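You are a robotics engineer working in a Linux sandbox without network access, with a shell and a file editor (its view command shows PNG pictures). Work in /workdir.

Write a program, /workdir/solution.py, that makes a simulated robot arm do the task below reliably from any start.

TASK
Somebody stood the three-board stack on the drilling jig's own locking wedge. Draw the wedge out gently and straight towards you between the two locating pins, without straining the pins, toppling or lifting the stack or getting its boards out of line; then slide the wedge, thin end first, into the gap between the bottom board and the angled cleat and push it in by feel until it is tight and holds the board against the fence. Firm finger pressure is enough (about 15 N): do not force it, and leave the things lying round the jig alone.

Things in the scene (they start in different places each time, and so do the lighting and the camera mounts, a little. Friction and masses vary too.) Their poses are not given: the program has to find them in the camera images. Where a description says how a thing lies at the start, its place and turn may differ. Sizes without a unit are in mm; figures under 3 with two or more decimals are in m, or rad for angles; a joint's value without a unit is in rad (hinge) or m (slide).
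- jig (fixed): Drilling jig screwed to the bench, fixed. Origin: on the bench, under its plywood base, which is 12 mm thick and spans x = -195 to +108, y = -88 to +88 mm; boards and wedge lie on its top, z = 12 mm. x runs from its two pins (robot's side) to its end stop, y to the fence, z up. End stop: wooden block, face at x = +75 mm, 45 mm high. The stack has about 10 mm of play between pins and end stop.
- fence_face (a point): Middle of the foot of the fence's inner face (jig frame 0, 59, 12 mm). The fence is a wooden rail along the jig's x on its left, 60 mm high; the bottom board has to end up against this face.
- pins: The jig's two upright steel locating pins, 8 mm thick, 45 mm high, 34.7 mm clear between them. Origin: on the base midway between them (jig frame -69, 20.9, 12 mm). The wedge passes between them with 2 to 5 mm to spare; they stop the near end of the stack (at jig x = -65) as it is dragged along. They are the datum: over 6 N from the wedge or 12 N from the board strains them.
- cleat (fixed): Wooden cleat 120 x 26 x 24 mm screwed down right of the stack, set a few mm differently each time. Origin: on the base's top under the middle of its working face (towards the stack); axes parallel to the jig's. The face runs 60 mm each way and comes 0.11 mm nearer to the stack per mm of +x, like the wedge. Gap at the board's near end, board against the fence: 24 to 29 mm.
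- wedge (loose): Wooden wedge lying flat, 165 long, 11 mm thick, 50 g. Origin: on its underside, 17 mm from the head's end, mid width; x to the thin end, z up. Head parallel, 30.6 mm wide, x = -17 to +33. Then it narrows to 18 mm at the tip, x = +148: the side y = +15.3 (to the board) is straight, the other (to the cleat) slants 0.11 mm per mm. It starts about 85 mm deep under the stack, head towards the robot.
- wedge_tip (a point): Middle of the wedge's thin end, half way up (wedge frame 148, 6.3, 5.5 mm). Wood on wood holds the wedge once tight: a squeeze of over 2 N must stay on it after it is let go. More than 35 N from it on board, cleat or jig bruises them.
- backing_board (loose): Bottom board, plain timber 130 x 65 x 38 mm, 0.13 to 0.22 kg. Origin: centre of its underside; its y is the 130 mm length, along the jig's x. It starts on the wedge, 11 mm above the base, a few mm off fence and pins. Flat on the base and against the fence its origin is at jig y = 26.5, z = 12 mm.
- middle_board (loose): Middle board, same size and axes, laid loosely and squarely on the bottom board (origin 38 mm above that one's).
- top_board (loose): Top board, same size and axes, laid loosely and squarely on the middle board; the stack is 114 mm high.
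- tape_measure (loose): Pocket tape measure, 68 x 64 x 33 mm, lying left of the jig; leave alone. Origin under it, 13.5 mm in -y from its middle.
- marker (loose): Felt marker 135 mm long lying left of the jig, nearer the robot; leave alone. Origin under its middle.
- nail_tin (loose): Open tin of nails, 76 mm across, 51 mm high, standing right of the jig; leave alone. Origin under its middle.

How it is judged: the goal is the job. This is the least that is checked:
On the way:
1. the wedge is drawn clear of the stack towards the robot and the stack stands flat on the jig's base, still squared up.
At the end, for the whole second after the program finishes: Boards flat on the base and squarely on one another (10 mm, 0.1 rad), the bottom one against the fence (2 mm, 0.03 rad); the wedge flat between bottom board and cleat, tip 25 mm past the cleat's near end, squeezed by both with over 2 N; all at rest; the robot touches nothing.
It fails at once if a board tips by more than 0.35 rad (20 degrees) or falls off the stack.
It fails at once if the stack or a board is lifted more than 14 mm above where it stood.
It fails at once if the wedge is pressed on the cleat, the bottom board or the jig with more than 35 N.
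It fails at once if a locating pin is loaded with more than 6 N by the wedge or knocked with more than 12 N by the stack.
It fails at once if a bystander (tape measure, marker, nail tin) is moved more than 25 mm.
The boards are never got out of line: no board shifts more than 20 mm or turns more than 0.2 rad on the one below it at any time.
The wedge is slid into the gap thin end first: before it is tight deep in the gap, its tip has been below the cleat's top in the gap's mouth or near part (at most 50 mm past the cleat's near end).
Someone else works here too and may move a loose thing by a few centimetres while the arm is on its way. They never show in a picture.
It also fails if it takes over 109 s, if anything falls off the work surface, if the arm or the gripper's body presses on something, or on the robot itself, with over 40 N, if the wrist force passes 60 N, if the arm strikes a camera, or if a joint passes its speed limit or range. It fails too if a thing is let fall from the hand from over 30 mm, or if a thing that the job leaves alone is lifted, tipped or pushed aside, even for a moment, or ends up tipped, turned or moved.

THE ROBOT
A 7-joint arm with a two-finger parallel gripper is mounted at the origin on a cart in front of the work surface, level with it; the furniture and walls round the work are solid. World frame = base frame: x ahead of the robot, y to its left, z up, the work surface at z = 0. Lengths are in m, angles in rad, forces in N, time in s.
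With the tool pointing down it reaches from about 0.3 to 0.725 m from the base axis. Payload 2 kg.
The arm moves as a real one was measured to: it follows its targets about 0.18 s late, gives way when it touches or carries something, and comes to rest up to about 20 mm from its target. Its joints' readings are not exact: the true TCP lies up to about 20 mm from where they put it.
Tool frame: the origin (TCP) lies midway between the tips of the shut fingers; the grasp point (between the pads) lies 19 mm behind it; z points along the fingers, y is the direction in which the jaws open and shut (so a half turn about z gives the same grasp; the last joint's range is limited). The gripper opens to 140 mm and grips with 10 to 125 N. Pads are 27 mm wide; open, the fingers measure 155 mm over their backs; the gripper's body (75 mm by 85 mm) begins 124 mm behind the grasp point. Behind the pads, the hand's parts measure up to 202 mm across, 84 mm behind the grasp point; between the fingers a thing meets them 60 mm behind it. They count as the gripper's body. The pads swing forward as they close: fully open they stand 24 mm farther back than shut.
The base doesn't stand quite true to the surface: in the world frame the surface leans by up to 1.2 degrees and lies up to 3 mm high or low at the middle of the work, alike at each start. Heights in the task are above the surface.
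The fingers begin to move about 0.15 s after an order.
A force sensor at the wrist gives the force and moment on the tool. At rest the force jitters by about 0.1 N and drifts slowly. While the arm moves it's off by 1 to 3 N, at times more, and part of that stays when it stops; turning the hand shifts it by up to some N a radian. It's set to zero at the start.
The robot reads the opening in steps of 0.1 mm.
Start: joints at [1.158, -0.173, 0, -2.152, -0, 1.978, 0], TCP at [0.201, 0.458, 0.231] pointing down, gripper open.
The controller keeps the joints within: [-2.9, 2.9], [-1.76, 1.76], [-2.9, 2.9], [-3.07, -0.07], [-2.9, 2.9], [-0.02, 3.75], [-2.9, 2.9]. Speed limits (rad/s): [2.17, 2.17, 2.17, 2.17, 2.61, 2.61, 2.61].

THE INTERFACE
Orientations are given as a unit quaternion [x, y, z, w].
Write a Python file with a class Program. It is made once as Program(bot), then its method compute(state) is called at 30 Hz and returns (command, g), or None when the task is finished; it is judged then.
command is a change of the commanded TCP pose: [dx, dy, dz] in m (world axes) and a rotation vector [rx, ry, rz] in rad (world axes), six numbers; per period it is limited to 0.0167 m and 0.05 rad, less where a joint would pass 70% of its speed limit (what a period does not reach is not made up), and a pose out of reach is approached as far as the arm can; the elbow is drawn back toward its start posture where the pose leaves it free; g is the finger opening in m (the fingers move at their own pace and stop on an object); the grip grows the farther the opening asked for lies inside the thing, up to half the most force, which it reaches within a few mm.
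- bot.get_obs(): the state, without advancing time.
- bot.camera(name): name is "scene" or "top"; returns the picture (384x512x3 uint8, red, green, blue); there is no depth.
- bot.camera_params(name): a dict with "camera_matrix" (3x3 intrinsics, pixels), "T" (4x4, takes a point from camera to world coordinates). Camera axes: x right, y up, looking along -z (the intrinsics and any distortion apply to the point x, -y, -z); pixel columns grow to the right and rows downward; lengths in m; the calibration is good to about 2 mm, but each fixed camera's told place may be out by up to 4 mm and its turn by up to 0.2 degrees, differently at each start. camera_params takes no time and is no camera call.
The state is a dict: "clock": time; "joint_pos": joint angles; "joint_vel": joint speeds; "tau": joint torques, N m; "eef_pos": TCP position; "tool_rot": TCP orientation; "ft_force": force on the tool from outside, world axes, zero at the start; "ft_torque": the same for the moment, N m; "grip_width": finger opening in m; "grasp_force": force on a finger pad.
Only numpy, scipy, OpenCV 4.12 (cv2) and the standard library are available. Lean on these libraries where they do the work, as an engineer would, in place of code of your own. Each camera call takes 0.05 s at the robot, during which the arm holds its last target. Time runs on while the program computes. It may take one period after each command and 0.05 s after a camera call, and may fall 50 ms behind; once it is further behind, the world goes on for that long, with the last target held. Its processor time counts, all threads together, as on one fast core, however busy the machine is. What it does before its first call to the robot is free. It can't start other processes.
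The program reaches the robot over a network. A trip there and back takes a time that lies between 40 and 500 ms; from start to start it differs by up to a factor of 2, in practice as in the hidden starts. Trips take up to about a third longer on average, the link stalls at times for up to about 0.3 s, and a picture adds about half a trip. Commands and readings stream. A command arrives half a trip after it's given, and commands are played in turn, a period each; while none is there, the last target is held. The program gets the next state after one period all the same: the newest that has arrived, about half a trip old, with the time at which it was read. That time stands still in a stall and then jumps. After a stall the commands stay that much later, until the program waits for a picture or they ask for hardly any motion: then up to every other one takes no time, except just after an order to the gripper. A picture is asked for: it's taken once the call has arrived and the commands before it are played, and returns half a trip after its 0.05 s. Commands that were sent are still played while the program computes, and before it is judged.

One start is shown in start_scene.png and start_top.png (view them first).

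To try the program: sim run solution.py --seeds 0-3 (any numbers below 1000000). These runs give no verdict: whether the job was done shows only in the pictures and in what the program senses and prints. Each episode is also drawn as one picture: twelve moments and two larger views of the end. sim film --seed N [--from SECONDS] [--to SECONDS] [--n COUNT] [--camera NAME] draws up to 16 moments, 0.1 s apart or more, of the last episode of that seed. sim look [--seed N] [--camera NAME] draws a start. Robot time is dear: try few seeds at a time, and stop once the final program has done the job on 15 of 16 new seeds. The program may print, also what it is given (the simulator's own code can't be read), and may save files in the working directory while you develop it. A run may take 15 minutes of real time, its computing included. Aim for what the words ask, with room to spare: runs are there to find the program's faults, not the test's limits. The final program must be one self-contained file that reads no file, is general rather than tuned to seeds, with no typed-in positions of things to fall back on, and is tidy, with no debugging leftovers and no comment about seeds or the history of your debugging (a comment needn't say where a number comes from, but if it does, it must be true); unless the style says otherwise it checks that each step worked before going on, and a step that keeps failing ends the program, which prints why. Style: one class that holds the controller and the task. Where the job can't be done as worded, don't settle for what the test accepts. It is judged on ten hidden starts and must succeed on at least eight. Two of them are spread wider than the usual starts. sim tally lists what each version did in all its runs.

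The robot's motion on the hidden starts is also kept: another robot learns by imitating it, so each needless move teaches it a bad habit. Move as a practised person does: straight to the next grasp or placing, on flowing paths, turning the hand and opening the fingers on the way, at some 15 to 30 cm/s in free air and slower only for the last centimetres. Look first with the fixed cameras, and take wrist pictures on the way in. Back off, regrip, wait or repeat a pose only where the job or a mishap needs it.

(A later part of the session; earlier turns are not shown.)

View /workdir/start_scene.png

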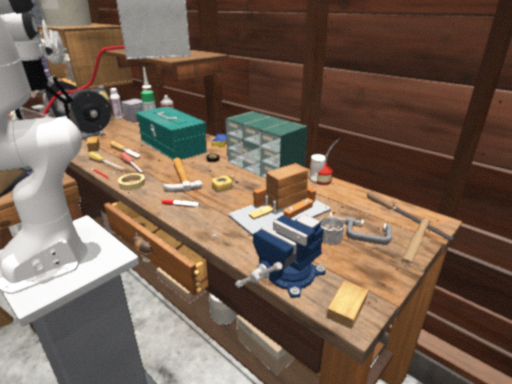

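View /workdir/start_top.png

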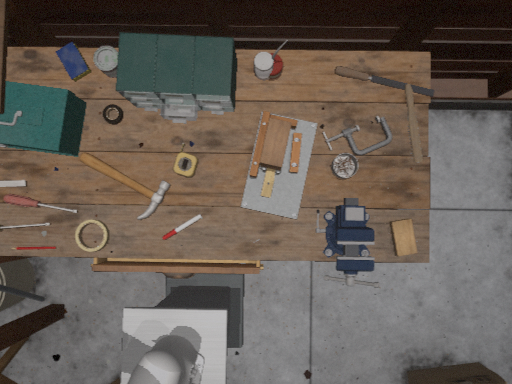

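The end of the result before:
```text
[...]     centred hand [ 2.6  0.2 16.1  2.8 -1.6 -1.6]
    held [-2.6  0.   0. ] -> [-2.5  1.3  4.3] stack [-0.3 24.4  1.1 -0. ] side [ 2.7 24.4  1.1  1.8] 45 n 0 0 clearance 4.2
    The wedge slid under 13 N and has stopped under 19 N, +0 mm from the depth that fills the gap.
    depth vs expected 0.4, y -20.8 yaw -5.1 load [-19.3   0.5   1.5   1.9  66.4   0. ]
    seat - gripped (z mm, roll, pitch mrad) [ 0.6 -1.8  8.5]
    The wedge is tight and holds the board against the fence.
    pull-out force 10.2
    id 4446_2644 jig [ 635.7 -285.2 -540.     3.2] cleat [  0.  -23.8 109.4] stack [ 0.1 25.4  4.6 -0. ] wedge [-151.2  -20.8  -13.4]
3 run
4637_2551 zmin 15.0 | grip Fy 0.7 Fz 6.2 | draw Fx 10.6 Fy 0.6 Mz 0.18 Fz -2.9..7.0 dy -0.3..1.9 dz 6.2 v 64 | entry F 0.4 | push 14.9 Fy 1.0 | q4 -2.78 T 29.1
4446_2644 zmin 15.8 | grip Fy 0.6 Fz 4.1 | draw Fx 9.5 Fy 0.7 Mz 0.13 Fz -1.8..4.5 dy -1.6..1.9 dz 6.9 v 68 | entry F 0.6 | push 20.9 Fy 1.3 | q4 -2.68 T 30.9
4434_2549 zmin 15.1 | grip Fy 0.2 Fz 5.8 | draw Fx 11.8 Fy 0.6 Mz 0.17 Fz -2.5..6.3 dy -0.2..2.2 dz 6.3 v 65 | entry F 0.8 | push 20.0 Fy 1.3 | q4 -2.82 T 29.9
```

```bash
cd /workdir && awk 'length>120' solution.py; sim run solution.py --seeds 100-107
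```

```text
seed 100: ran (26.17 s, 0.68 s of it while the program computed)
  peaks (forces smoothed over 0.04 s; joint_speed as a share of its limit): {'wrist_N': 19.07, 'joint_speed': 0.32}
  printed:
    The wedge slid under 12 N and has stopped under 19 N, +5 mm from the depth that fills the gap.
    The wedge is tight and holds the board against the fence.
seed 101: ran (26.6 s, 0.4 s of it while the program computed)
  peaks (forces smoothed over 0.04 s; joint_speed as a share of its limit): {'wrist_N': 20.04, 'joint_speed': 0.34}
  printed:
    The wedge slid under 14 N and has stopped under 19 N, +3 mm from the depth that fills the gap.
    The wedge is tight and holds the board against the fence.
seed 102: ran (25.95 s, 0.76 s of it while the program computed)
  peaks (forces smoothed over 0.04 s; joint_speed as a share of its limit): {'wrist_N': 19.76, 'joint_speed': 0.38}
  printed:
    The wedge slid under 13 N and has stopped under 19 N, +6 mm from the depth that fills the gap.
    The wedge is tight and holds the board against the fence.
seed 103: ran (24.87 s, 0.39 s of it while the program computed)
  peaks (forces smoothed over 0.04 s; joint_speed as a share of its limit): {'wrist_N': 14.95, 'joint_speed': 0.38}
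  printed:
    The wedge slid under 8 N and has stopped under 14 N, +2 mm from the depth that fills the gap.
    The wedge is tight and holds the board against the fence.
seed 104: ran (25.01 s, 0.11 s of it while the program computed)
  peaks (forces smoothed over 0.04 s; joint_speed as a share of its limit): {'wrist_N': 17.36, 'joint_speed': 0.31}
  printed:
    The wedge slid under 8 N and has stopped under 14 N, +2 mm from the depth that fills the gap.
    The wedge is tight and holds the board against the fence.
seed 105: ran (25.26 s, 0.08 s of it while the program computed)
  peaks (forces smoothed over 0.04 s; joint_speed as a share of its limit): {'wrist_N': 18.12, 'joint_speed': 0.33}
  printed:
    The wedge slid under 8 N and has stopped under 15 N, -1 mm from the depth that fills the gap.
    The wedge is tight and holds the board against the fence.
seed 106: ran (25.15 s, 0.23 s of it while the program computed)
  peaks (forces smoothed over 0.04 s; joint_speed as a share of its limit): {'wrist_N': 17.68, 'joint_speed': 0.32}
  printed:
    The wedge slid under 10 N and has stopped under 17 N, +1 mm from the depth that fills the gap.
    The wedge is tight and holds the board against the fence.
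seed 107: ran (25.59 s, 0.17 s of it while the program computed)
  peaks (forces smoothed over 0.04 s; joint_speed as a share of its limit): {'wrist_N': 19.21, 'joint_speed': 0.32}
  printed:
    The wedge slid under 6 N and has stopped under 14 N, +1 mm from the depth that fills the gap.
    The wedge is tight and holds the board against the fence.
seed 100 drawn, picture: /workdir/pics/film_49_100.png
seed 101 drawn, picture: /workdir/pics/film_49_101.png
seed 102 drawn, picture: /workdir/pics/film_49_102.png
seed 103 drawn, picture: /workdir/pics/film_49_103.png
seed 104 drawn, picture: /workdir/pics/film_49_104.png
seed 105 drawn, picture: /workdir/pics/film_49_105.png
seed 106 drawn, picture: /workdir/pics/film_49_106.png
seed 107 drawn, picture: /workdir/pics/film_49_107.png
8 run
```

View /workdir/pics/film_49_101.png

```bash
cd /workdir && sim tally | tail -3; python -c "
import cv2;print(cv2.imread('pics/film_49_101.png').shape)"
```

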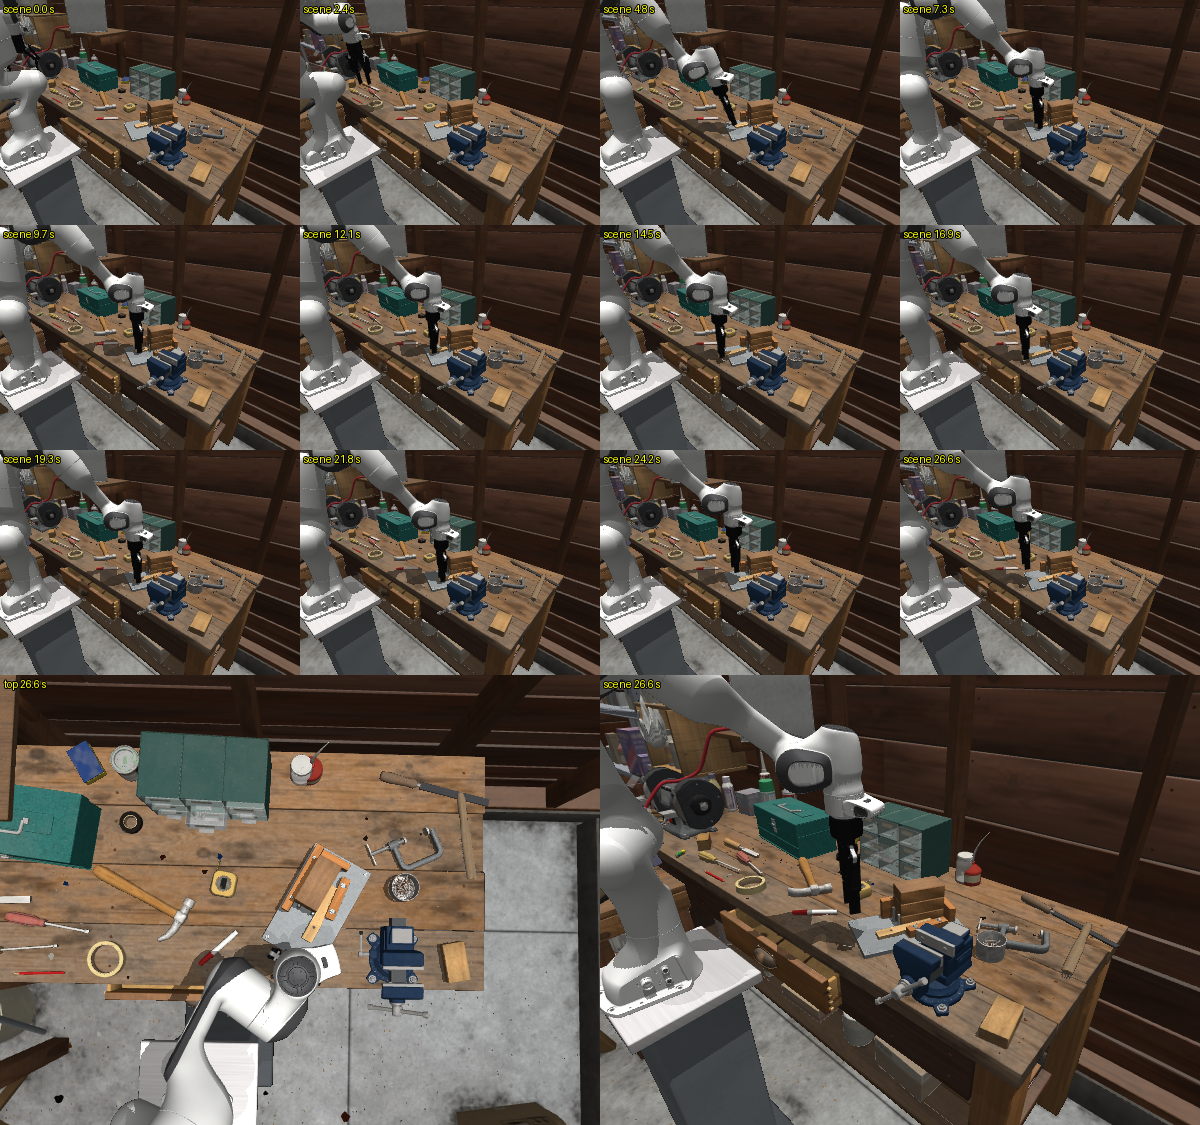

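```text
version 13, dev.py: 1 runs, on seeds 25; peak wrist force 23 N, highest fall 1 mm, largest shift of a thing to be left alone 0 mm
version 14, dev.py: 3 runs, on seeds 7,23,25; peak wrist force 21 N, highest fall 1 mm, largest shift of a thing to be left alone 0 mm
version 15, solution.py as it stands: 8 runs, on seeds 100-107; peak wrist force 20 N, highest fall 1 mm, largest shift of a thing to be left alone 0 mm
(1125, 1200, 3)
```

```bash
cd /workdir && sim run solution.py --seeds 108-115; sim tally | tail -1; python - <<'EOF'
import cv2,glob,numpy as np
T,S=[],[]
for n in range(100,116):
    im=cv2.imread(sorted(glob.glob(f'pics/film_*_{n}.png'))[-1])
    for O,c in((T,im[820:990,235:405]),(S,im[835:1005,825:995])):
        c=cv2.resize(c,None,fx=2.4,fy=2.4,interpolation=cv2.INTER_CUBIC);cv2.putText(c,str(n),(5,20),0,.7,(0,255,255),2);O.append(c)
for O,f in((T,'endT.png'),(S,'endS.png')):cv2.imwrite(f,cv2.vconcat([cv2.hconcat(O[i:i+4]) for i in range(0,16,4)]))
EOF
```

```text
seed 108: ran (25.07 s, 0.42 s of it while the program computed)
  peaks (forces smoothed over 0.04 s; joint_speed as a share of its limit): {'wrist_N': 18.06, 'joint_speed': 0.35}
  printed:
    The wedge slid under 8 N and has stopped under 15 N, +3 mm from the depth that fills the gap.
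    The wedge is tight and holds the board against the fence.
seed 109: ran (25.24 s, 0.59 s of it while the program computed)
  peaks (forces smoothed over 0.04 s; joint_speed as a share of its limit): {'wrist_N': 17.43, 'joint_speed': 0.35}
  printed:
    The wedge slid under 6 N and has stopped under 14 N, +2 mm from the depth that fills the gap.
    The wedge is tight and holds the board against the fence.
seed 110: ran (24.64 s, 0.65 s of it while the program computed)
  peaks (forces smoothed over 0.04 s; joint_speed as a share of its limit): {'wrist_N': 18.04, 'joint_speed': 0.31}
  printed:
    The wedge slid under 8 N and has stopped under 15 N, +2 mm from the depth that fills the gap.
    The wedge is tight and holds the board against the fence.
seed 111: ran (25.62 s, 0.77 s of it while the program computed)
  peaks (forces smoothed over 0.04 s; joint_speed as a share of its limit): {'wrist_N': 20.74, 'joint_speed': 0.35}
  printed:
    The wedge slid under 12 N and has stopped under 19 N, +4 mm from the depth that fills the gap.
    The wedge is tight and holds the board against the fence.
seed 112: ran (24.44 s, 0.41 s of it while the program computed)
  peaks (forces smoothed over 0.04 s; joint_speed as a share of its limit): {'wrist_N': 16.89, 'joint_speed': 0.32}
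  printed:
    The wedge slid under 9 N and has stopped under 16 N, +5 mm from the depth that fills the gap.
    The wedge is tight and holds the board against the fence.
seed 113: ran (24.17 s, 0.7 s of it while the program computed)
  peaks (forces smoothed over 0.04 s; joint_speed as a share of its limit): {'wrist_N': 17.73, 'joint_speed': 0.31}
  printed:
    The wedge slid under 9 N and has stopped under 16 N, +2 mm from the depth that fills the gap.
    The wedge is tight and holds the board against the fence.
seed 114: ran (23.47 s, 0.48 s of it while the program computed)
  peaks (forces smoothed over 0.04 s; joint_speed as a share of its limit): {'wrist_N': 14.98, 'joint_speed': 0.34}
  printed:
    The wedge slid under 7 N and has stopped under 15 N, +2 mm from the depth that fills the gap.
    The wedge is tight and holds the board against the fence.
seed 115: ran (25.9 s, 0.05 s of it while the program computed)
  peaks (forces smoothed over 0.04 s; joint_speed as a share of its limit): {'wrist_N': 18.26, 'joint_speed': 0.32}
  printed:
    The wedge slid under 8 N and has stopped under 15 N, +3 mm from the depth that fills the gap.
    The wedge is tight and holds the board against the fence.
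seed 108 drawn, picture: /workdir/pics/film_57_108.png
seed 109 drawn, picture: /workdir/pics/film_57_109.png
seed 110 drawn, picture: /workdir/pics/film_57_110.png
seed 111 drawn, picture: /workdir/pics/film_57_111.png
seed 112 drawn, picture: /workdir/pics/film_57_112.png
seed 113 drawn, picture: /workdir/pics/film_57_113.png
seed 114 drawn, picture: /workdir/pics/film_57_114.png
seed 115 drawn, picture: /workdir/pics/film_57_115.png
8 run
version 15, solution.py as it stands: 16 runs, on seeds 100-115; peak wrist force 21 N, highest fall 1 mm, largest shift of a thing to be left alone 0 mm
```

View /workdir/endT.png

View /workdir/endS.png

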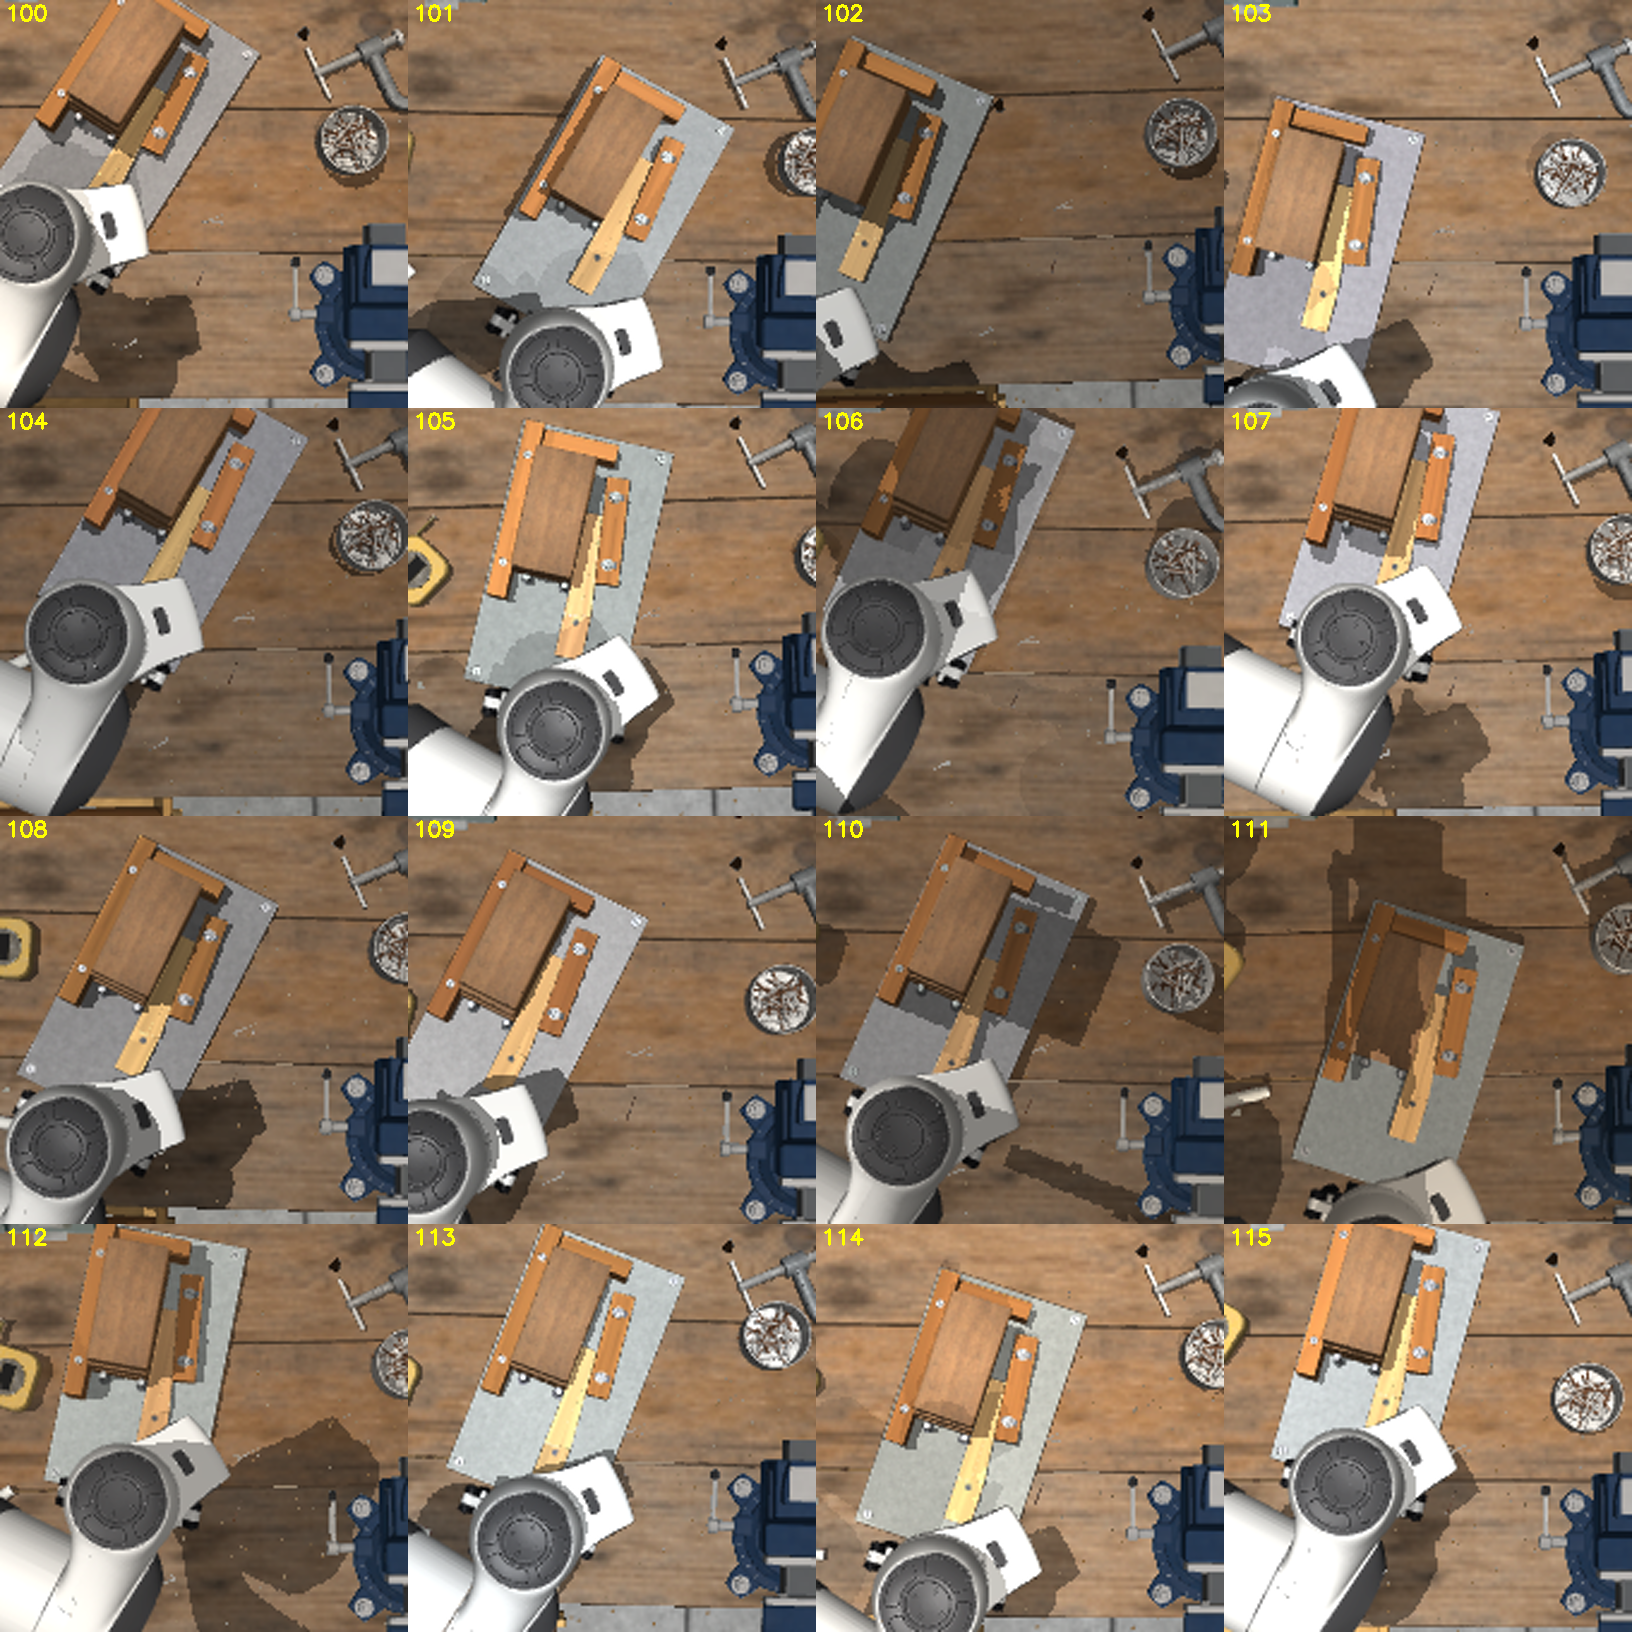

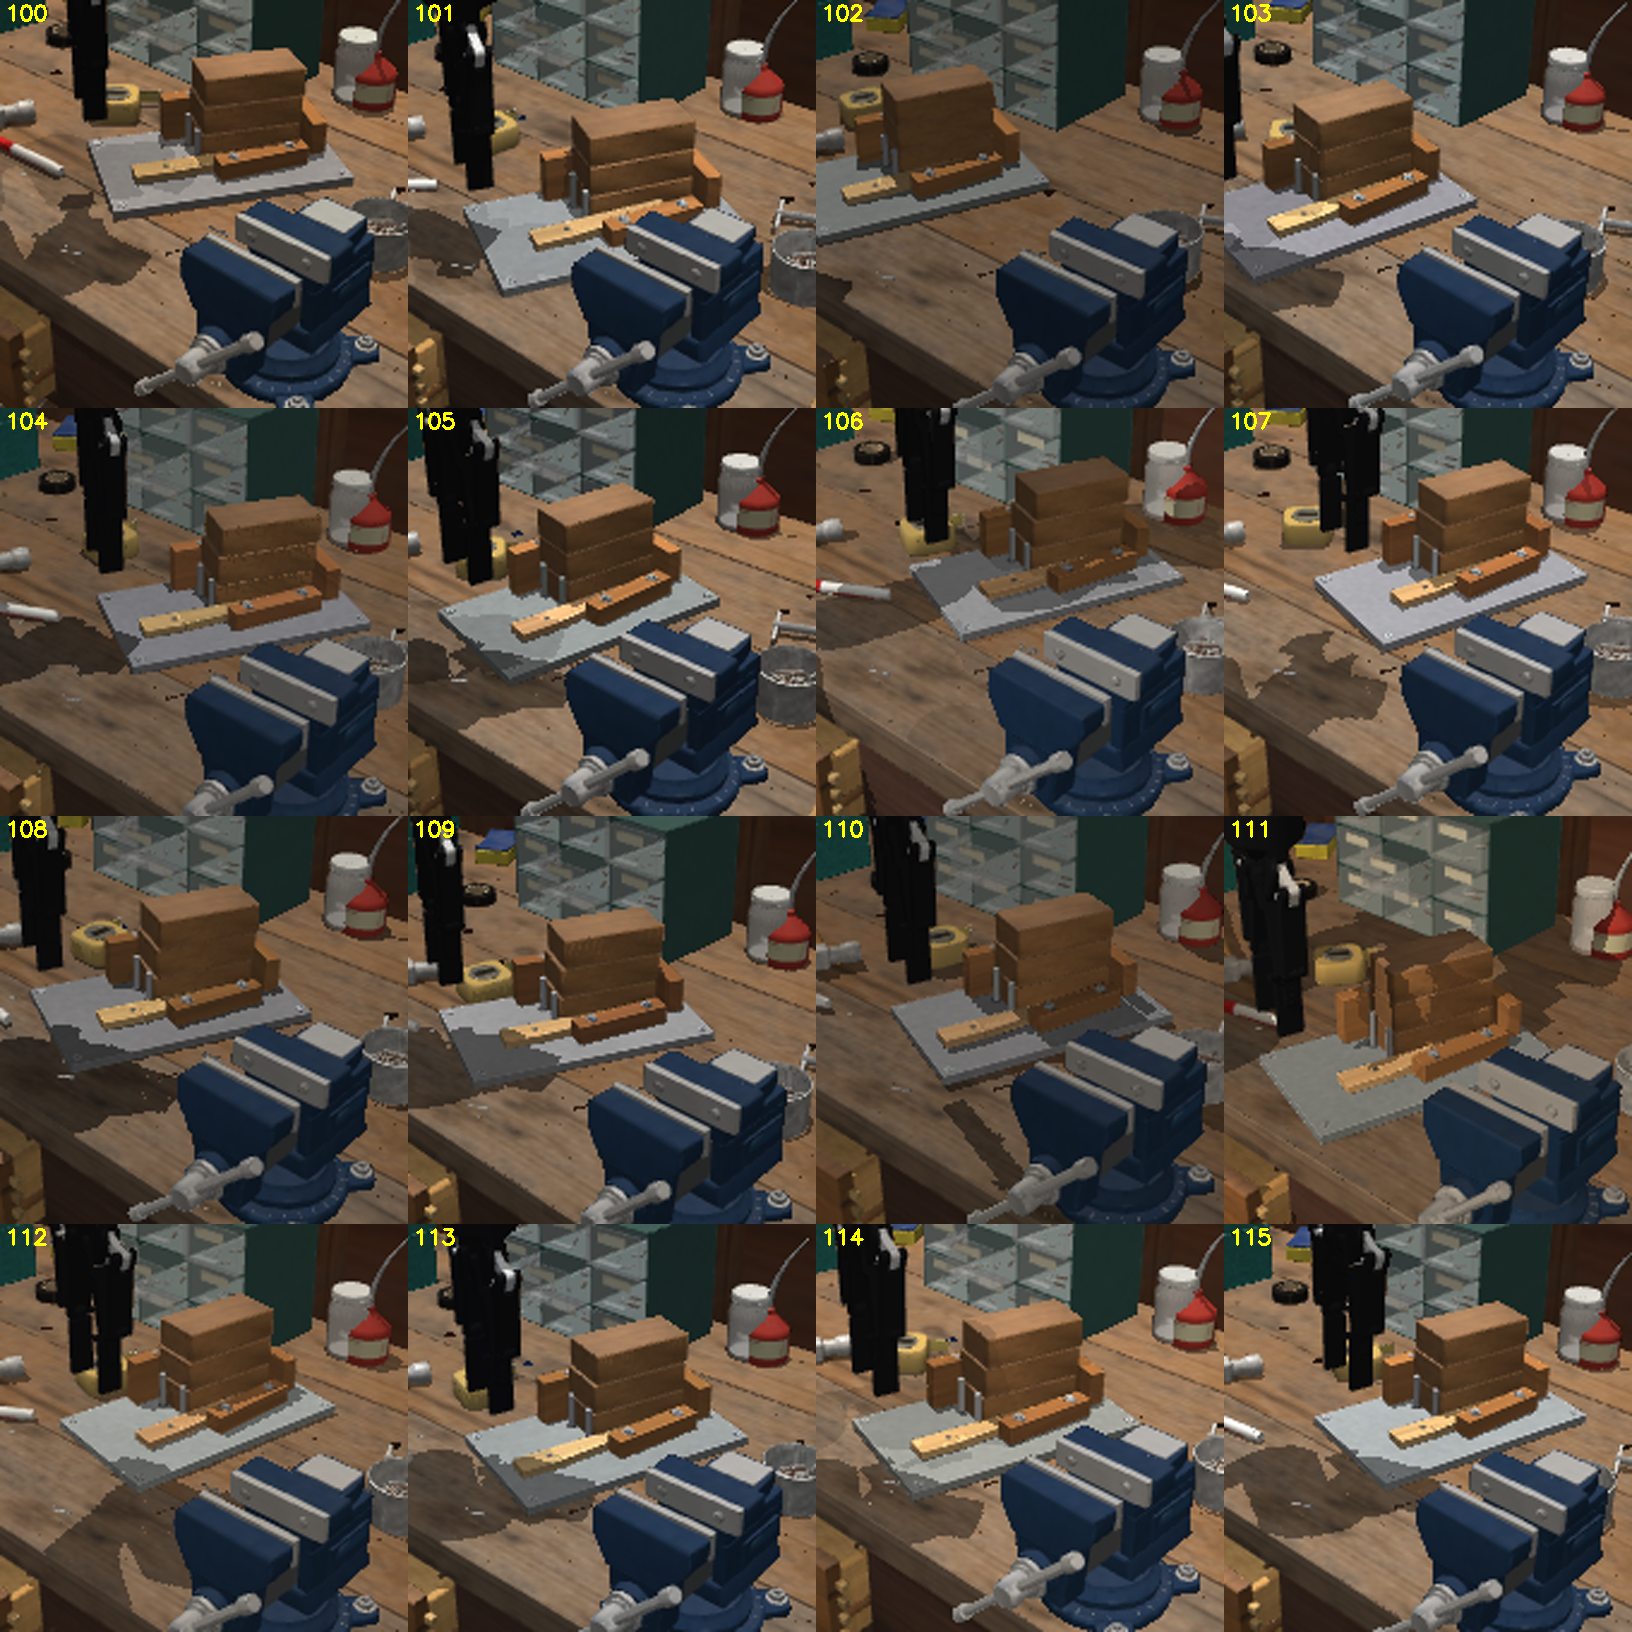

